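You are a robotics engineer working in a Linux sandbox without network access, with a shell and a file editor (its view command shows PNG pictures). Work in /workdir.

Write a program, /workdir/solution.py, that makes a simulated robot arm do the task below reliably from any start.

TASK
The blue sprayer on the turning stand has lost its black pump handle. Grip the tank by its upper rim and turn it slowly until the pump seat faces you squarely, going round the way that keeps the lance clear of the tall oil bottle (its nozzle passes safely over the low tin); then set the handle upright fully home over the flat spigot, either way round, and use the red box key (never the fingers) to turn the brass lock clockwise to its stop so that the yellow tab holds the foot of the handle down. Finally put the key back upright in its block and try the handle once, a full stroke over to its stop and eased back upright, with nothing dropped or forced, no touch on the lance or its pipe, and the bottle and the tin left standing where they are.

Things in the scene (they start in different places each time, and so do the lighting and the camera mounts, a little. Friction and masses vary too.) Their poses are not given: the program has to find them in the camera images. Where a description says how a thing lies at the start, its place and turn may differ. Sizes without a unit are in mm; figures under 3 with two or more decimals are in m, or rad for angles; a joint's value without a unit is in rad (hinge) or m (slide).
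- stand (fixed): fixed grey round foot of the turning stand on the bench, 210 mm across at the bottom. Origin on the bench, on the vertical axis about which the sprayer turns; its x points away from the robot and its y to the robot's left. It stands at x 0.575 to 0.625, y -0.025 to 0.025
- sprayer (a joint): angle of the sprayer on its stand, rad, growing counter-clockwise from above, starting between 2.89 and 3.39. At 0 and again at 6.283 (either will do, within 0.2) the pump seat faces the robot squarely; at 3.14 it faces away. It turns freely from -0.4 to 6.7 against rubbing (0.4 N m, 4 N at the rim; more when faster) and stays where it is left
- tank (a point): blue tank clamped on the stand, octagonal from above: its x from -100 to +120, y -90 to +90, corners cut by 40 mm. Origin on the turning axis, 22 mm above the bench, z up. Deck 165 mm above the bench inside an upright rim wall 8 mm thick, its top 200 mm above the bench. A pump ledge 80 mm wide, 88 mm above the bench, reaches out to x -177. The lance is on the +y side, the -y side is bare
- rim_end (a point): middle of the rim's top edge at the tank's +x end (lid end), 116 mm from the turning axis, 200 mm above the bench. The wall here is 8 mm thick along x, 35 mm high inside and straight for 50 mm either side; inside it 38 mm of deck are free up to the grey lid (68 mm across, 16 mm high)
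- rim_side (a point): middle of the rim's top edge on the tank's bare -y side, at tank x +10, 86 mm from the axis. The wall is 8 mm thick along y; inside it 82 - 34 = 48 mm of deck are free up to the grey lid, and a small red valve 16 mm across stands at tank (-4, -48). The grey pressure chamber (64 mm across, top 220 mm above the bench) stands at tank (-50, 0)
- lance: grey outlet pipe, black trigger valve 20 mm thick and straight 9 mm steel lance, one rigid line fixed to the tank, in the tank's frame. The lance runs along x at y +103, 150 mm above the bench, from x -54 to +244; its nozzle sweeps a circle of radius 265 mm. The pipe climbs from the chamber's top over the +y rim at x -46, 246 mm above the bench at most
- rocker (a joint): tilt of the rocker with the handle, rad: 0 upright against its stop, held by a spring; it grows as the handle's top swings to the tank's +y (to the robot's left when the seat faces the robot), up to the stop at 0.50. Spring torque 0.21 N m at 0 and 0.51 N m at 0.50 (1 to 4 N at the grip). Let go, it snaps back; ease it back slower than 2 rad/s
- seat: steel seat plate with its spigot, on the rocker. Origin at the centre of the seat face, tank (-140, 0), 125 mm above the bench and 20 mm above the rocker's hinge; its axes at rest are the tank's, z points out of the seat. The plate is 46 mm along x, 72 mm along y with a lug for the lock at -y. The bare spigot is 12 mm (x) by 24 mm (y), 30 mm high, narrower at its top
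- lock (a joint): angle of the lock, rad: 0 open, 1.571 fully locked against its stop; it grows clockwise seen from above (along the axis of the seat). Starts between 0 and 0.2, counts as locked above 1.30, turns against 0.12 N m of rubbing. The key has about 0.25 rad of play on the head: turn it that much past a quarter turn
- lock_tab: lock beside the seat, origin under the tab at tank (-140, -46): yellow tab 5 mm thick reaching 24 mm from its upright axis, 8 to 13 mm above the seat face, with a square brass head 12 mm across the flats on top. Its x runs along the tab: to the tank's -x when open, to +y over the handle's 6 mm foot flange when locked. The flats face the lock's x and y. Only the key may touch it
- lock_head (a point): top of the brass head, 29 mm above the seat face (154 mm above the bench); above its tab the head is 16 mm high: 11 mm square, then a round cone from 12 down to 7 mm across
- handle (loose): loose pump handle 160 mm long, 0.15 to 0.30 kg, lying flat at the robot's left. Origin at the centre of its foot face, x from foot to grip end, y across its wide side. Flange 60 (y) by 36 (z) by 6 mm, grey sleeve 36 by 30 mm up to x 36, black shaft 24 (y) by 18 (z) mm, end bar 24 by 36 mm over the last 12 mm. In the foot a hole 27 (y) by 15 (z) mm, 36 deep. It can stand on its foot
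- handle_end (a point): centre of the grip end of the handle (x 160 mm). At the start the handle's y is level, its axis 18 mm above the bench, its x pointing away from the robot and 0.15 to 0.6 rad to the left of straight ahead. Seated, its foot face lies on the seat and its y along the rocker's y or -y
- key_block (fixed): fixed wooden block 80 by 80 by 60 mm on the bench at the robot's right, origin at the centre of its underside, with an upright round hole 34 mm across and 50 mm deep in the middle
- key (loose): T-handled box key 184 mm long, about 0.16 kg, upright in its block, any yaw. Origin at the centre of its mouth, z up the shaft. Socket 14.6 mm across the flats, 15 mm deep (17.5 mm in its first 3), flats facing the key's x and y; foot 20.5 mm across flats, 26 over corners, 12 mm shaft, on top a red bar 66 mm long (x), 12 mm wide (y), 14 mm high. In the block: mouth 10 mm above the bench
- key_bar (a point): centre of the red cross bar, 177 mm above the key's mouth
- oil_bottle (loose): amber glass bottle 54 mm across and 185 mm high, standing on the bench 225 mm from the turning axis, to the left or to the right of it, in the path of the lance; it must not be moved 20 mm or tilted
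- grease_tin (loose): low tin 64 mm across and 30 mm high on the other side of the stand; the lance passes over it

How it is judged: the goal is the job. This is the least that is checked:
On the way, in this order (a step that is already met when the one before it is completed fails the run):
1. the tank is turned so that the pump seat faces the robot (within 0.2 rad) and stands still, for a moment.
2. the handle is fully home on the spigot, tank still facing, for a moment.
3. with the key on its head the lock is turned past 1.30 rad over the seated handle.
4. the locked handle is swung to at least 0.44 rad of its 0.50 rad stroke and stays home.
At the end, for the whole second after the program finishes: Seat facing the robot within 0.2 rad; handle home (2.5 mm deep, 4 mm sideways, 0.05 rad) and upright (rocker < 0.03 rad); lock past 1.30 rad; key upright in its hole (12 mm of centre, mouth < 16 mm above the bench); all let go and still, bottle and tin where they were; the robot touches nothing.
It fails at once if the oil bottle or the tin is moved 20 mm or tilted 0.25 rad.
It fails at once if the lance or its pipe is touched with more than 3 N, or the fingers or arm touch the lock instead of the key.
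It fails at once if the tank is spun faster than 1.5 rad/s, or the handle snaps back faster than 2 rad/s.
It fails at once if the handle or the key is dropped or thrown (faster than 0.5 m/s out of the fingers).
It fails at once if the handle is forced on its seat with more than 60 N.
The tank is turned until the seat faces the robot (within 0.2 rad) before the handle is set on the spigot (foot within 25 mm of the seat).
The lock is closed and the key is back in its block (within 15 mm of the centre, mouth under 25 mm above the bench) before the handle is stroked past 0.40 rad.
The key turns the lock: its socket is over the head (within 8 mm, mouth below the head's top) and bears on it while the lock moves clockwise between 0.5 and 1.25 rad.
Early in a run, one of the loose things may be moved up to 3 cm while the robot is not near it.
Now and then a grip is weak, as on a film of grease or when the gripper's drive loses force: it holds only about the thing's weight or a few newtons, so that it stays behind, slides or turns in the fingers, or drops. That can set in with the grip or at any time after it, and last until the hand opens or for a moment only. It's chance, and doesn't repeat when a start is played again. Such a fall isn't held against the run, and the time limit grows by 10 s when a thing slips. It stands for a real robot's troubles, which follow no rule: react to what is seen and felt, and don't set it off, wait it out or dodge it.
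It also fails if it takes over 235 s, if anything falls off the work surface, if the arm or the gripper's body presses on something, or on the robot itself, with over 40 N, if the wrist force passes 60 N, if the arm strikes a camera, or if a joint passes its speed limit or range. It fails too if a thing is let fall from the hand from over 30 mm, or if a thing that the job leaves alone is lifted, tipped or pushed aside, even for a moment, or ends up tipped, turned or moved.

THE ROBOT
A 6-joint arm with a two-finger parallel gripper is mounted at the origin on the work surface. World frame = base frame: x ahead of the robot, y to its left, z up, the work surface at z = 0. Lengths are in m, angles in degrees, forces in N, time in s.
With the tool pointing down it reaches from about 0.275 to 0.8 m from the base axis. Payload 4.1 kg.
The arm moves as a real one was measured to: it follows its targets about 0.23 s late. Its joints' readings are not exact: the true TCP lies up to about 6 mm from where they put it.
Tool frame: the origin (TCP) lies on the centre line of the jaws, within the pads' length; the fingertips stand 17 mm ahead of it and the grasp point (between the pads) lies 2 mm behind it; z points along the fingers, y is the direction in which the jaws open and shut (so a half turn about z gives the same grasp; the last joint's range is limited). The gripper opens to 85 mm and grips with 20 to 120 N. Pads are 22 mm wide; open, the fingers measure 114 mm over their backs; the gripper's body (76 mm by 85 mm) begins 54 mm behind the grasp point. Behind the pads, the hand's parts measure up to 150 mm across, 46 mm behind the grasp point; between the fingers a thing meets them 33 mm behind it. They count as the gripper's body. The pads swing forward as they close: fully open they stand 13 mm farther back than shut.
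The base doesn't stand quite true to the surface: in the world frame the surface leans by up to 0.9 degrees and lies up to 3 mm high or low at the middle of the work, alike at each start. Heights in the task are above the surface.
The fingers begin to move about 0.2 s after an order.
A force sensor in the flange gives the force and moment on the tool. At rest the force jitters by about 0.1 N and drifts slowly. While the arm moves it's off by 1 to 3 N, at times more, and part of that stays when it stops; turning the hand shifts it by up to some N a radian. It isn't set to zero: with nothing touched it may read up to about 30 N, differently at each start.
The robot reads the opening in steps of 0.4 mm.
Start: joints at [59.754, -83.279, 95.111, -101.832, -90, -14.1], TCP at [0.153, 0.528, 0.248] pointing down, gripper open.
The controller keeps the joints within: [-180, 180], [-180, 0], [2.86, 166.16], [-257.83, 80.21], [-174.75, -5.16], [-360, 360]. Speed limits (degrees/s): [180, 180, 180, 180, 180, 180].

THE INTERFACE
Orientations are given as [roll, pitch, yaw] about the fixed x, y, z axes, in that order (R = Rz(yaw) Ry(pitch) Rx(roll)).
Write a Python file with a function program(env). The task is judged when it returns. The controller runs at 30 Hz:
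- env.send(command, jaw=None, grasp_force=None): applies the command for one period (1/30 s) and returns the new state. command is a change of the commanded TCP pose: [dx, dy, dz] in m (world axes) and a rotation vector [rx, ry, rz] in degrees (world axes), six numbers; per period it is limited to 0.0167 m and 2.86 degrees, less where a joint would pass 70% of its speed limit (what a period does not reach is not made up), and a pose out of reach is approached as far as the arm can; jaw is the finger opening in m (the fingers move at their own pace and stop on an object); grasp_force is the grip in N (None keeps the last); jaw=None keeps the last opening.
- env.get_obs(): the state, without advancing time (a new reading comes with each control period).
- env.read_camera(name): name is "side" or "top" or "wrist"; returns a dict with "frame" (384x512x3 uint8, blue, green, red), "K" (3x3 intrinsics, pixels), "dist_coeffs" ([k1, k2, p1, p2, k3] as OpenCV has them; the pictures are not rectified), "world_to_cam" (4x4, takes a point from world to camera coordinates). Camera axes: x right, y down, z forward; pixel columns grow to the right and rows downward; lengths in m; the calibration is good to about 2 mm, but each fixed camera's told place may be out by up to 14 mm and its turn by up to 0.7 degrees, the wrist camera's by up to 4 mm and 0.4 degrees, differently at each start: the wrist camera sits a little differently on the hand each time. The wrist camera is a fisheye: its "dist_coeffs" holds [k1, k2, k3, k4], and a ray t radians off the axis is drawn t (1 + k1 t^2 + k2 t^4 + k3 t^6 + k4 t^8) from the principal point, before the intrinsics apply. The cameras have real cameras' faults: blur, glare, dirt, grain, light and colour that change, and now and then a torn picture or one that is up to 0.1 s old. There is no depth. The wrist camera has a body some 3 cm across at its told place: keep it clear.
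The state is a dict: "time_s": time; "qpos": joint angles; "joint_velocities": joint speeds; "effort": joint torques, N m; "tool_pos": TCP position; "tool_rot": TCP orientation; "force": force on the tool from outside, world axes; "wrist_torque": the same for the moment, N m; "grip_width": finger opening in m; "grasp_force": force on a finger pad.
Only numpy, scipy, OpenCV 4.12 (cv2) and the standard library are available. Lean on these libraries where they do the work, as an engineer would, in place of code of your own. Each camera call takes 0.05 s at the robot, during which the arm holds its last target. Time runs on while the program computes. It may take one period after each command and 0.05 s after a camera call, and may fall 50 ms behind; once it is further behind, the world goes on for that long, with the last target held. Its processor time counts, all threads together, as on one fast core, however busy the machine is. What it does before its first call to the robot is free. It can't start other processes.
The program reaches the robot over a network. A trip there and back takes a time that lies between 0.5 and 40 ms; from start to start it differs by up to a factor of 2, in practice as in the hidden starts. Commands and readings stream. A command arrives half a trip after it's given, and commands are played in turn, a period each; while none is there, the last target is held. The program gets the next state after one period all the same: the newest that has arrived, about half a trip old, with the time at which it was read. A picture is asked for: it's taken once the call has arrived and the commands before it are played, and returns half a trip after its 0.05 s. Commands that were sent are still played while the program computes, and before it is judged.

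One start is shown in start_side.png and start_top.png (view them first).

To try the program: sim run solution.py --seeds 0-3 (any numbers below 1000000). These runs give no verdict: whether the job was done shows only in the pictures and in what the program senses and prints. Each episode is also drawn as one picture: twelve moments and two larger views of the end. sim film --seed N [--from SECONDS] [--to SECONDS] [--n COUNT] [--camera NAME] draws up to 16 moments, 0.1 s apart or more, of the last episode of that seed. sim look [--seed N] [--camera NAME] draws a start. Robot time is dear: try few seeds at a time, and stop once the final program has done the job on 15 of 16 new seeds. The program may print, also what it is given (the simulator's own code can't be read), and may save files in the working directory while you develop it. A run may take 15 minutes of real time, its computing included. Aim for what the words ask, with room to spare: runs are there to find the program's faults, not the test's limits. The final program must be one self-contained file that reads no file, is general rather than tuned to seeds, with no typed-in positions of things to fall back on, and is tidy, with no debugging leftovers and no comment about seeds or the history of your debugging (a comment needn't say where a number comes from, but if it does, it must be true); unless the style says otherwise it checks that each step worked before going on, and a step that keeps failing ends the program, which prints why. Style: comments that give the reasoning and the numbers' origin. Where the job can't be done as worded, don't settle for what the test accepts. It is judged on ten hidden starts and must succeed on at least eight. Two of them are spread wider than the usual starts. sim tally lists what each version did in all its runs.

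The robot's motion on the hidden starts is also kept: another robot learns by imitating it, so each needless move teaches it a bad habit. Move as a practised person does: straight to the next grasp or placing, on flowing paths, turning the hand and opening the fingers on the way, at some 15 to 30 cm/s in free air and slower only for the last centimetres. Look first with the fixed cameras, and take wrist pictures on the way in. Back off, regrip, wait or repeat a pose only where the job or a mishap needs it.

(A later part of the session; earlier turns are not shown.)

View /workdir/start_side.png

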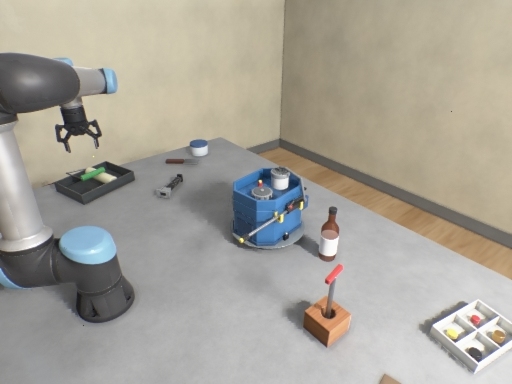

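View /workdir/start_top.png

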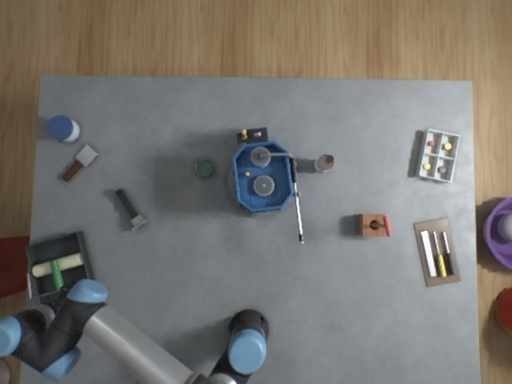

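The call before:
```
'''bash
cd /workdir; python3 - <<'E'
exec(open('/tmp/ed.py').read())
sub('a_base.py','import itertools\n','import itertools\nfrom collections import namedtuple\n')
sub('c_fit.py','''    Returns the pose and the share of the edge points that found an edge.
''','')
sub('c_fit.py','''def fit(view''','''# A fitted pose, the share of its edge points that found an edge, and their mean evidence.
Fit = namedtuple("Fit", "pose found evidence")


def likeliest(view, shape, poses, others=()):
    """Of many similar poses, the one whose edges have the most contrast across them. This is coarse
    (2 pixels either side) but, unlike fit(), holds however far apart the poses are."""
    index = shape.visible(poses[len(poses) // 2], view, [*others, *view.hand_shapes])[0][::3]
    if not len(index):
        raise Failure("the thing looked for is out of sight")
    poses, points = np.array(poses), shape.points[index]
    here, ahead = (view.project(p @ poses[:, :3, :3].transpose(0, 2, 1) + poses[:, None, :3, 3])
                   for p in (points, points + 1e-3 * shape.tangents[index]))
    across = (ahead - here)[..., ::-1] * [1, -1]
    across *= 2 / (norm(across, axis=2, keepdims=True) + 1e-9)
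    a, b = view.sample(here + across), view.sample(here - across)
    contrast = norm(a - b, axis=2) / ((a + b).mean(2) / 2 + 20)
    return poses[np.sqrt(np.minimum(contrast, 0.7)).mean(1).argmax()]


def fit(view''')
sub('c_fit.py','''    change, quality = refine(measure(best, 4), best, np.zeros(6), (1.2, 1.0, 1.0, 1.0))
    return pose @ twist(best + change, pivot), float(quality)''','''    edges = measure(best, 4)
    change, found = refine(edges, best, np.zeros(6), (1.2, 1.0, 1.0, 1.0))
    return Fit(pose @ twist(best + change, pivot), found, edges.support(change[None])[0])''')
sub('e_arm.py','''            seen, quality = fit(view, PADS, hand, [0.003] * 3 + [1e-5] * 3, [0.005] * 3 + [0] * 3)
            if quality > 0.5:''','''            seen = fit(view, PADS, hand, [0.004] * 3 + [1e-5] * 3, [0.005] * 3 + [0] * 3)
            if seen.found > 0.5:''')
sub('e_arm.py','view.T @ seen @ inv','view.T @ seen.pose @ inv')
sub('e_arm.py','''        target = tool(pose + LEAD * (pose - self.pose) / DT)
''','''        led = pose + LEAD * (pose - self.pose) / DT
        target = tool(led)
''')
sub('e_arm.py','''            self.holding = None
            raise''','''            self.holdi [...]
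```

```text
seed 1: ran (63.85 s, 0.76 s of it while the program computed)
  peaks (forces smoothed over 0.04 s; joint_speed as a share of its limit): {'wrist_N': 29.08, 'joint_speed': 0.48}
  printed:
     11.1 s  the seat faces the robot, +0.02 rad off
          plan room 0.007 pitch -45 along 0.100 open 0.036 [507.7 237.9  18. ] 0.07 0.024
          plan room 0.004 pitch -45 along 0.090 open 0.036 [507.6  231.71  22.34] 0.12 0.024
     21.1    lower True [ 0.02 -0.   26.66] F [-1.18 -0.04  7.91] M [ 0.15 -1.14  0.11]
     23.9    lower True [-2.38 -0.02  1.13] F [-0.65  0.47  8.49] M [ 0.07 -1.27  0.14]
    TRUTH handle [-3.31  3.29  0.64  3.05] z 1.1
     28.0 s  the handle is home
     39.0    lower True [ 0.06 -0.05 -2.73] F [-0.31  0.55  9.73] M [0.09 0.28 0.  ]
    TRUTH key [-0.43  4.01  0.98  4.31] z -2.7
     46.8 s  the lock is at its stop
     52.6    lower True [ 0.1  -0.12  0.14] F [-0.43  1.13 11.56] M [0.51 0.17 0.  ]
     53.0 s  the key is in its block
     55.6 s  the tab stands at 1.63 rad
    0.004 [0.1 0.4 1.4] [-0.02  0.04 -0.01] 0.0233 [ 0.   0.  -0.4]
    0.020 [-1.3  0.1  7.2] [0.11 0.45 0.01] 0.0233 [ 0.   0.  -0.9]
    0.048 [-2.5  0.2 14.7] [0.51 1.02 0.02] 0.0233 [-0.   0.  -1.1]
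    0.088 [-2.5  1.7 19.6] [ 0.72  1.23 -0.03] 0.0233 [-0.1  0.  -1. ]
    0.133 [-1.7  2.1 20.7] [ 0.7   0.99 -0.09] 0.0233 [-0.1  0.  -0.8]
    0.178 [-0.9  2.5 19.5] [ 0.5   0.53 -0.09] 0.0233 [-0.2  0.  -0.6]
    0.223 [-0.5  2.8 18.7] [ 0.32  0.2  -0.05] 0.0233 [-0.2  0.  -0.4]
    0.268 [ 0.6  2.7 16.8] [ 0.15  0.   -0.  ] 0.0233 [-0.2  0.  -0.3]
    0.313 [ 0.8  4.1 15.2] [-0.   -0.17  0.06] 0.0233 [-0.2  0.  -0.3]
    0.358 [ 1.6  4.1 15.5] [-0.29 -0.3   0.1 ] 0.0233 [-0.2  0.  -0.2]
    0.402 [ 1.3  3.2 12.7] [-0.05 -0.39  0.13] 0.0233 [-0.1  0.  -0.2]
    0.436 [2.2 2.8 9. ] [-0.19 -0.55  0.2 ] 0.0233 [-0.1  0.  -0.4]
    0.460 [2.3 3.  9.9] [-0.25 -0.49  0.2 ] 0.0233 [-0.   0.  -0.6]
    0.476 [2.1 3.9 9.9] [-0.37 -0.29  0.14] 0.0233 [ 0.   0.  -0.8]
    0.489 [1.4 4.2 9.5] [-0.54 -0.12  0.04] 0.0233 [ 0.   0.  -1.1]
    0.501 [ 0.4  4.3 10.5] [-0.72  0.03 -0.03] 0.0233 [ 0.   0.  -1.3]
    0.513 [ 0.1  3.4 11.3] [-0.99  0.1  -0.07] 0.0233 [ 0.   0.  -1.4]
    0.525 [-1.1  4.  18.2] [-1.7   0.52 -0.36] 0.0233 [ 0.   0.  -1.5]
    0.537 [-2.5  4.3 22.9] [-2.48  0.81 -0.54] 0.0233 [ 0.   0.  -1.3]
    0.549 [-2.4  4.1 25.4] [-3.    0.84 -0.58] 0.0233 [-0.1  0.  -0.9]
    0.552 [-1.4 -0.6 23.1] [-3.51  0.63 -0.5 ] 0.0233 [-0.1  0.  -0.5]
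    0.544 [-0.8 -2.4 21.5] [-3.51  0.43 -0.45] 0.0233 [-0.1  0.  -0.2]
    0.527 [ 0.3 -1.7 16.6] [-2.93  0.06 -0.27] 0.0233 [-0.1  0.  -0. ]
    0.502 [ 0.7  0.9 10.6] [-1.99 -0.28  0.04] 0.0233 [-0.1  0.  -0.1]
    0.469 [1.6 1.2 5.3] [-1.18 -0.45  0.17] 0.0233 [-0.1  0.  -0.3]
    0.429 [1.9 1.3 6. ] [-0.92 -0.49  0.19] 0.0233 [-0.1  0.  -0.7]
    0.384 [1.2 3.2 9. ] [-0.63 -0.41  0.14] 0.0233 [-0.  0. -1.]
    0.335 [ 0.3  4.5 13.6] [-0.85 -0.06  0.02] 0.0233 [-0.   0.  -1.2]
    0.285 [-1.1  5.  18.6] [-0.87  0.37 -0.1 ] 0.0233 [-0.   0.  -1.2]
    0.234 [-1.4  4.8 19.7] [-0.72  0.66 -0.17] 0.0233 [-0.  0. -1.]
    0.185 [-2.5  2.9 18.1] [-0.61  0.73 -0.15] 0.0233 [-0.1  0.  -0.9]
    0.138 [-2.5  1.9 17.3] [-0.52  0.68 -0.11] 0.0233 [-0.1  0.  -0.7]
    0.097 [-2.3  1.5 15.8] [-0.47  0.62 -0.04] 0.0233 [-0.2  0.  -0.6]
    0.061 [-2.1  0.6 14. ] [-0.46  0.55 -0.  ] 0.0233 [-0.2  0.  -0.5]
    0.033 [-1.6 -1.  11.7] [-0.5   0.42  0.02] 0.0233 [-0.3  0.  -0.4]
    0.013 [-0.5 -1.3  7.7] [-0.61  0.26  0.04] 0.0233 [-0.3  0.  -0.2]
    0.002 [-0.4 -2.3  4.2] [-0.72  0.1   0.05] 0.0233 [-0.3  0.  -0.1]
     62.4 s  the seat is +0.04 rad off, the tab at 1.58 rad
     62.4 s  done
    LOG data/run_218496471.pkl
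seed 2: ran (61.87 s, 0.82 s of it while the program computed)
  peaks (forces smoothed over 0.04 s; joint_speed as a share of its limit): {'wrist_N': 27.34, 'joint_speed': 0.42}
  printed:
     10.2 s  the seat faces the robot, +0.01 rad off
          plan room 0.055 pitch -45 along 0.090 open 0.046 [393.3  359.19  18.  ] 0.55 0.024
          plan room 0.059 pitch -45 along 0.090 open 0.046 [388.86 354.28  23.44] 0.57 0.024
     22.2    lower True [0.02 0.03 1.83] F [-1.48  0.69  7.58] M [ 0.16 -0.82  0.09]
    TRUTH handle [-0.32  3.31  0.22  3.04] z 1.8
     26.4 s  the handle is home
     37.0    lower True [ 0.05 -0.02  1.13] F [-0.77  0.13  9.31] M [0.03 0.28 0.01]
    TRUTH key [0.78 3.99 0.01 4.31] z 1.1
     44.9 s  the lock is at its stop
     50.6    lower True [ 0.1  -0.07 -0.34] F [-0.36  0.88 10.25] M [0.32 0.21 0.01]
     51.0 s  the key is in its block
     53.6 s  the tab stands at 1.53 rad
    0.008 [-0.3 -0.5  2.9] [-0.05  0.17  0.  ] 0.0233 [ 0.   0.  -0.5]
    0.028 [-1.3 -0.6  8.5] [0.14 0.63 0.01] 0.0233 [-0.   0.  -0.9]
    0.060 [-3.1  0.  14.3] [ 0.3   1.09 -0.01] 0.0233 [-0.   0.  -1.1]
    0.103 [-3.3  0.1 19. ] [ 0.32  1.27 -0.06] 0.0233 [-0.1  0.  -1.1]
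    0.148 [-3.2  0.9 20. ] [ 0.14  1.01 -0.11] 0.0233 [-0.2  0.  -0.9]
    0.193 [-2.   0.8 17. ] [-0.11  0.52 -0.11] 0.0233 [-0.3  0.  -0.7]
    0.238 [ 0.1  0.5 15.6] [-0.27  0.12 -0.05] 0.0233 [-0.3  0.  -0.7]
    0.283 [ 1.7  1.2 15.5] [-0.41 -0.06  0.  ] 0.0233 [-0.3  0.  -0.6]
    0.328 [ 0.8  1.3 14.4] [-0.46 -0.15  0.05] 0.0233 [-0.3  0.  -0.6]
    0.373 [ 1.5  1.6 14.9] [-0.35 -0.13  0.07] 0.0233 [-0.3  0.  -0.6]
    0.415 [ 1.2  3.6 13.3] [-0.19 -0.05  0.04] 0.0233 [-0.3  0.  -0.7]
    0.445 [-0.   2.8 13. ] [-0.37 -0.03  0.03] 0.0233 [-0.3  0.  -0.8]
    0.466 [ 0.5  2.2 11.3] [-0.58  0.03 -0.  ] 0.0233 [-0.3  0.  -0.9]
    0.481 [ 0.1  1.2 11.6] [-0.71  0.12 -0.05] 0.0233 [-0.3  0.  -1. ]
    0.493 [ 0.8  2.4 11.2] [-0.82  0.24 -0.12] 0.0233 [-0.3  0.  -1.1]
    0.505 [-0.1  2.1 13.1] [-0.92  0.38 -0.18] 0.0233 [-0.3  0.  -1.3]
    0.517 [-1.5  1.6 17.9] [-1.48  0.71 -0.37] 0.0233 [-0.3  0.  -1.3]
    0.529 [-2.3  1.4 21.8] [-2.28  1.   -0.53] 0.0233 [-0.3  0.  -1.1]
    0.541 [-2.4  0.8 25.1] [-2.85  1.05 -0.56] 0.0233 [-0.3  0.  -0.8]
    0.553 [-1.7 -1.1 25. ] [-3.33  0.93 -0.52] 0.0233 [-0.4  0.  -0.4]
    0.551 [-1.1 -3.3 24.4] [-3.5   0.67 -0.44] 0.0233 [-0.4  0.  -0. ]
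    0.540 [-0.2 -4.1 20.4] [-2.93  0.31 -0.36] 0.0233 [-0.4  0.   0.3]
    0.520 [ 1.1 -3.  14.9] [-2.13 -0.04 -0.15] 0.0233 [-0.4  0.   0.5]
    0.492 [1.3 0.3 9.7] [-1.07 -0.3   0.18] 0.0233 [-0.4  0.   0.4]
    0.456 [1.1 0.8 8.8] [-0.71 -0.37  0.2 ] 0.0233 [-0.4  0.   0.2]
    0.415 [1.  1.7 8.6] [-0.41 -0.34  0.18] 0.0233 [-0.4  0.  -0.1]
    0.368 [1.9 3.2 8.7] [-0.02 -0.31  0.13] 0.0233 [-0.4  0.  -0.3]
    0.319 [1.1 3.4 9.5] [ 0.12 -0.24  0.11] 0.0233 [-0.4  0.  -0.6]
    0.268 [-0.1  3.1 13.4] [-0.03  0.12  0.02] 0.0233 [-0.4  0.  -0.8]
    0.217 [-1.2  4.5 17.4] [ 0.06  0.44 -0.06] 0.0233 [-0.4  0.  -0.8]
    0.169 [-1.6  3.1 17.7] [ 0.24  0.62 -0.07] 0.0233 [-0.4  0.  -0.7]
    0.124 [-1.1  3.7 16.1] [ 0.43  0.61 -0.04] 0.0233 [-0.4  0.  -0.6]
    0.084 [-1.5  3.4 14.6] [ 0.57  0.55 -0.01] 0.0233 [-0.4  0.  -0.5]
    0.051 [-2.3  3.1 13.1] [0.68 0.5  0.02] 0.0233 [-0.4  0.  -0.4]
    0.025 [-1.2  2.4  9.9] [0.74 0.39 0.02] 0.0233 [-0.5  0.  -0.2]
    0.008 [-0.6  1.5  6.7] [0.72 0.25 0.02] 0.0233 [-0.5  0.  -0.1]
    0.001 [0.  1.4 5.3] [ 0.57  0.19 -0.01] 0.0233 [-0.5  0.   0. ]
     60.4 s  the seat is +0.00 rad off, the tab at 1.58 rad
     60.4 s  done
    LOG data/run_218491186.pkl
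seed 3: ran (67.2 s, 1.06 s of it while the program computed)
  peaks (forces smoothed over 0.04 s; joint_speed as a share of its limit): {'wrist_N': 25.74, 'joint_speed': 0.56}
  printed:
     10.5 s  the seat faces the robot, -0.02 rad off
          plan room 0.003 pitch -38 along 0.075 open 0.046 [479.5 356.3  18. ] -0.01 0.024
          plan room 0.010 pitch -38 along 0.075 open 0.046 [475.68 357.9   21.03] 0.04 0.024
    fitting the handle: it slipped out of the fingers; trying again
          plan room 0.010 pitch -38 along 0.075 open 0.046 [475.68 357.9   21.03] 0.04 0.024
          plan room 0.009 pitch -38 along 0.075 open 0.046 [476.16 357.33  22.07] 0.04 0.024
     28.3    lower True [0.19 0.01 1.16] F [-1.17  0.56  8.62] M [-0.06 -1.42  0.08]
    TRUTH handle [-0.63  3.22  0.68  2.88] z 1.2
     32.4 s  the handle is home
     43.1    lower True [ 0.2  -0.03  0.44] F [-1.01  0.11 11.77] M [0.06 0.36 0.01]
    TRUTH key [-0.87  3.73  1.09  4.09] z 0.4
     50.8 s  the lock is at its stop
     56.3    lower True [ 0.23 -0.12 -0.37] F [-0.63  0.8  12.66] M [0.35 0.36 0.  ]
     56.7 s  the key is in its block
     59.0 s  the tab stands at 1.58 rad
    0.001 [0.3 0.5 2.3] [ 0.04  0.02 -0.  ] 0.0233 [ 0.   0.  -0.2]
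    0.013 [-0.2 -0.3  5.6] [ 0.05  0.22 -0.  ] 0.0233 [ 0.   0.  -0.7]
    0.037 [-1.6  0.  11.8] [0.19 0.72 0.01] 0.0233 [-0.  0. -1.]
    0.073 [-2.8  0.1 18. ] [ 0.31  1.08 -0.01] 0.0233 [-0.  0. -1.]
    0.118 [-2.6  0.5 19.3] [ 0.35  1.   -0.05] 0.0233 [-0.1  0.  -0.9]
    0.163 [-1.3  0.8 20.1] [ 0.23  0.65 -0.08] 0.0233 [-0.2  0.  -0.7]
    0.208 [ 0.1  1.3 19. ] [ 0.1   0.25 -0.07] 0.0233 [-0.2  0.  -0.5]
    0.253 [ 1.3  1.2 18.4] [ 0.03 -0.02 -0.02] 0.0233 [-0.2  0.  -0.3]
    0.298 [ 1.6  1.6 17.2] [ 0.01 -0.16  0.02] 0.0233 [-0.2  0.  -0.2]
    0.343 [ 0.9  2.3 15.9] [-0.07 -0.21  0.06] 0.0233 [-0.2  0.  -0.1]
    0.388 [ 1.6  2.2 15.6] [-0.21 -0.25  0.12] 0.0233 [-0.2  0.  -0.1]
    0.426 [ 1.4  2.7 14.1] [-0.08 -0.15  0.09] 0.0233 [-0.1  0.  -0.1]
    0.453 [ 0.3  2.4 11.3] [ 0.06  0.04 -0.  ] 0.0233 [-0.1  0.  -0.2]
    0.471 [ 0.1  1.9 11.5] [-0.12  0.14 -0.04] 0.0233 [-0.1  0.  -0.3]
    0.485 [ 0.1  2.5 12.3] [-0.18  0.26 -0.11] 0.0233 [-0.1  0.  -0.4]
    0.497 [-0.2  2.2 11.8] [-0.21  0.34 -0.14] 0.0233 [-0.1  0.  -0.6]
    0.509 [-0.8  2.6 12.2] [-0.3   0.43 -0.18] 0.0233 [-0.1  0.  -0.7]
    0.521 [-1.4  2.6 16.3] [-0.75  0.62 -0.3 ] 0.0233 [-0.1  0.  -0.8]
    0.533 [-2.4  2.6 22.1] [-1.55  0.94 -0.5 ] 0.0233 [-0.2  0.  -0.6]
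    0.545 [-2.5  2.5 24.8] [-2.2   1.04 -0.56] 0.0233 [-0.2  0.  -0.3]
    0.553 [-1.9  0.  24.8] [-2.66  0.92 -0.53] 0.0233 [-0.3  0.   0.1]
    0.548 [-1.  -3.  23.7] [-3.    0.67 -0.42] 0.0233 [-0.3  0.   0.5]
    0.534 [-0.5 -3.8 18.5] [-2.31  0.24 -0.24] 0.0233 [-0.3  0.   0.8]
    0.511 [ 0.3 -1.6 12.4] [-1.33 -0.09 -0.03] 0.0233 [-0.3  0.   0.8]
    0.481 [ 0.8  0.7 10.4] [-0.82 -0.26  0.14] 0.0233 [-0.3  0.   0.7]
    0.443 [ 1.5  1.3 10.2] [-0.64 -0.29  0.15] 0.0233 [-0.3  0.   0.5]
    0.400 [ 1.4  1.6 10.4] [-0.46 -0.3   0.14] 0.0233 [-0.3  0.   0.3]
    0.352 [ 1.   2.6 10.3] [-0.18 -0.32  0.13] 0.0233 [-0.3  0.   0.1]
    0.302 [ 0.9  2.6 10.3] [ 0.11 -0.32  0.11] 0.0233 [-0.2  0.  -0.1]
    0.251 [ 1.6  2.4 10.8] [ 0.27 -0.37  0.12] 0.0233 [-0.2  0.  -0.3]
    0.201 [ 1.4  3.3 12.8] [ 0.34 -0.23  0.09] 0.0233 [-0.2  0.  -0.4]
    0.153 [ 0.6  2.9 14.7] [0.37 0.05 0.02] 0.0233 [-0.2  0.  -0.5]
    0.110 [-1.1  2.5 15.8] [ 0.41  0.26 -0.01] 0.0233 [-0.2  0.  -0.5]
    0.072 [ 0.   1.2 14.9] [0.46 0.34 0.01] 0.0233 [-0.2  0.  -0.4]
    0.041 [ 0.5  0.8 12. ] [0.46 0.31 0.03] 0.0233 [-0.2  0.  -0.2]
    0.019 [0.1 1.  8. ] [0.44 0.19 0.03] 0.0233 [-0.2  0.  -0.1]
    0.005 [-0.2 -0.3  7.1] [0.32 0.18 0.03] 0.0233 [-0.2  0.   0. ]
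    0.000 [-0.3 -0.2  5.7] [0.15 0.24 0.03] 0.0233 [-0.2  0.   0.2]
     65.8 s  the seat is +0.00 rad off, the tab at 1.59 rad
     65.8 s  done
    LOG data/run_218518541.pkl
seed 4: ran (60.99 s, 0.57 s of it while the program computed)
  peaks (forces smoothed over 0.04 s; joint_speed as a share of its limit): {'wrist_N': 22.45, 'joint_speed': 0.47}
  printed:
     11.0 s  the seat faces the robot, -0.01 rad off
          plan room 0.074 pitch -45 along 0.090 open 0.046 [397.33 320.85  18.  ] 0.71 0.024
          plan room 0.088 pitch -45 along 0.090 open 0.046 [384.14 315.14  22.64] 0.77 0.024
     23.2    lower True [0.08 0.02 2.27] F [-2.27  1.68  8.44] M [ 0.23 -0.8   0.25]
    TRUTH handle [-1.23  3.29  1.05  2.87] z 2.3
     27.3 s  the handle is home
     37.0    lower True [ 0.07 -0.02  1.54] F [0.02 0.55 9.51] M [ 0.07  0.23 -0.01]
    TRUTH key [-0.99  3.61 -0.29  4.12] z 1.5
     44.5 s  the lock is at its stop
     50.0    lower True [ 0.08 -0.11 -0.29] F [-0.9   0.67 11.21] M [0.35 0.27 0.  ]
     50.4 s  the key is in its block
     52.8 s  the tab stands at 1.58 rad
    0.001 [0.1 0.2 1.9] [ 0.02  0.05 -0.01] 0.0233 [ 0.   0.  -0.2]
    0.013 [-0.7  0.2  4.6] [ 0.1   0.21 -0.01] 0.0233 [ 0.   0.  -0.7]
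    0.037 [-2.   0.1 11.2] [0.31 0.63 0.01] 0.0233 [-0.  0. -1.]
    0.073 [-3.4  0.2 16.5] [ 0.53  0.96 -0.02] 0.0233 [-0.1  0.  -1.1]
    0.118 [-3.1  1.  19.6] [ 0.58  0.99 -0.07] 0.0233 [-0.2  0.  -1. ]
    0.163 [-1.4  1.5 18.8] [ 0.4   0.73 -0.11] 0.0233 [-0.2  0.  -0.8]
    0.208 [ 0.   2.  18.5] [ 0.26  0.41 -0.11] 0.0233 [-0.2  0.  -0.7]
    0.253 [ 0.2  1.8 17.5] [ 0.16  0.18 -0.06] 0.0233 [-0.2  0.  -0.5]
    0.298 [ 0.5  2.3 18.3] [ 0.03  0.03 -0.02] 0.0233 [-0.2  0.  -0.4]
    0.343 [ 0.6  2.7 16.8] [-0.07 -0.1   0.05] 0.0233 [-0.2  0.  -0.3]
    0.388 [ 1.3  3.1 15.8] [-0.15 -0.21  0.1 ] 0.0233 [-0.2  0.  -0.2]
    0.426 [ 1.4  3.6 16.2] [-0.18 -0.23  0.13] 0.0233 [-0.2  0.  -0.2]
    0.453 [ 0.8  4.2 13.7] [ 0.12 -0.02  0.05] 0.0233 [-0.2  0.  -0.2]
    0.471 [ 0.3  3.1 12.9] [-0.05 -0.01  0.04] 0.0233 [-0.2  0.  -0.2]
    0.485 [ 0.3  3.  12.8] [-0.09  0.07  0.01] 0.0233 [-0.2  0.  -0.3]
    0.497 [ 0.2  4.2 13. ] [-0.11  0.17 -0.03] 0.0233 [-0.2  0.  -0.4]
    0.509 [ 0.1  4.5 13.7] [-0.11  0.25 -0.06] 0.0233 [-0.2  0.  -0.5]
    0.521 [-0.1  4.1 14.1] [-0.22  0.32 -0.09] 0.0233 [-0.2  0.  -0.6]
    0.533 [-1.1  4.5 18.5] [-0.8   0.6  -0.29] 0.0233 [-0.2  0.  -0.5]
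    0.545 [-1.4  4.2 22.2] [-1.43  0.81 -0.41] 0.0233 [-0.2  0.  -0.3]
    0.553 [-2.3  2.4 23.7] [-1.92  0.85 -0.45] 0.0233 [-0.2  0.  -0. ]
    0.548 [-1.3 -1.5 22.3] [-2.34  0.64 -0.36] 0.0233 [-0.3  0.   0.3]
    0.534 [ 0.1 -2.  18. ] [-1.92  0.29 -0.19] 0.0233 [-0.3  0.   0.6]
    0.511 [ 0.5  0.5 13.3] [-1.16  0.03 -0.05] 0.0233 [-0.3  0.   0.6]
    0.481 [ 0.7  2.3 11.6] [-0.85 -0.12  0.09] 0.0233 [-0.3  0.   0.5]
    0.443 [ 0.5  2.2 11.8] [-0.71 -0.16  0.12] 0.0233 [-0.3  0.   0.4]
    0.400 [ 0.4  2.2 12. ] [-0.5  -0.2   0.13] 0.0233 [-0.3  0.   0.3]
    0.352 [ 1.   2.7 11.6] [-0.25 -0.24  0.13] 0.0233 [-0.3  0.   0.1]
    0.302 [ 0.9  2.5 11.1] [-0.03 -0.27  0.13] 0.0233 [-0.3  0.   0. ]
    0.251 [ 1.2  2.5 11. ] [ 0.14 -0.28  0.11] 0.0233 [-0.3  0.  -0.2]
    0.201 [ 1.   3.4 12. ] [ 0.23 -0.21  0.09] 0.0233 [-0.3  0.  -0.3]
    0.153 [-0.5  2.4 13.1] [0.29 0.04 0.03] 0.0233 [-0.3  0.  -0.4]
    0.110 [-0.6  2.5 14.7] [0.34 0.2  0.01] 0.0233 [-0.3  0.  -0.5]
    0.072 [-0.2  1.5 12.8] [0.38 0.29 0.01] 0.0233 [-0.3  0.  -0.4]
    0.041 [-0.1  0.3 11.8] [0.4  0.29 0.02] 0.0233 [-0.3  0.  -0.3]
    0.019 [-0.5  0.7  9.3] [0.36 0.23 0.04] 0.0233 [-0.3  0.  -0.2]
    0.005 [-0.6 -0.   6.5] [0.27 0.17 0.03] 0.0233 [-0.3  0.  -0. ]
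    0.000 [-0.4 -0.7  5.3] [0.1  0.17 0.02] 0.0233 [-0.3  0.   0.1]
     59.6 s  the seat is +0.00 rad off, the tab at 1.57 rad
     59.6 s  done
    LOG data/run_218489265.pkl
seed 1 drawn, picture: /workdir/pics/film_36_1.png
seed 2 drawn, picture: /workdir/pics/film_36_2.png
seed 3 drawn, picture: /workdir/pics/film_36_3.png
seed 4 drawn, picture: /workdir/pics/film_36_4.png
4 run
```

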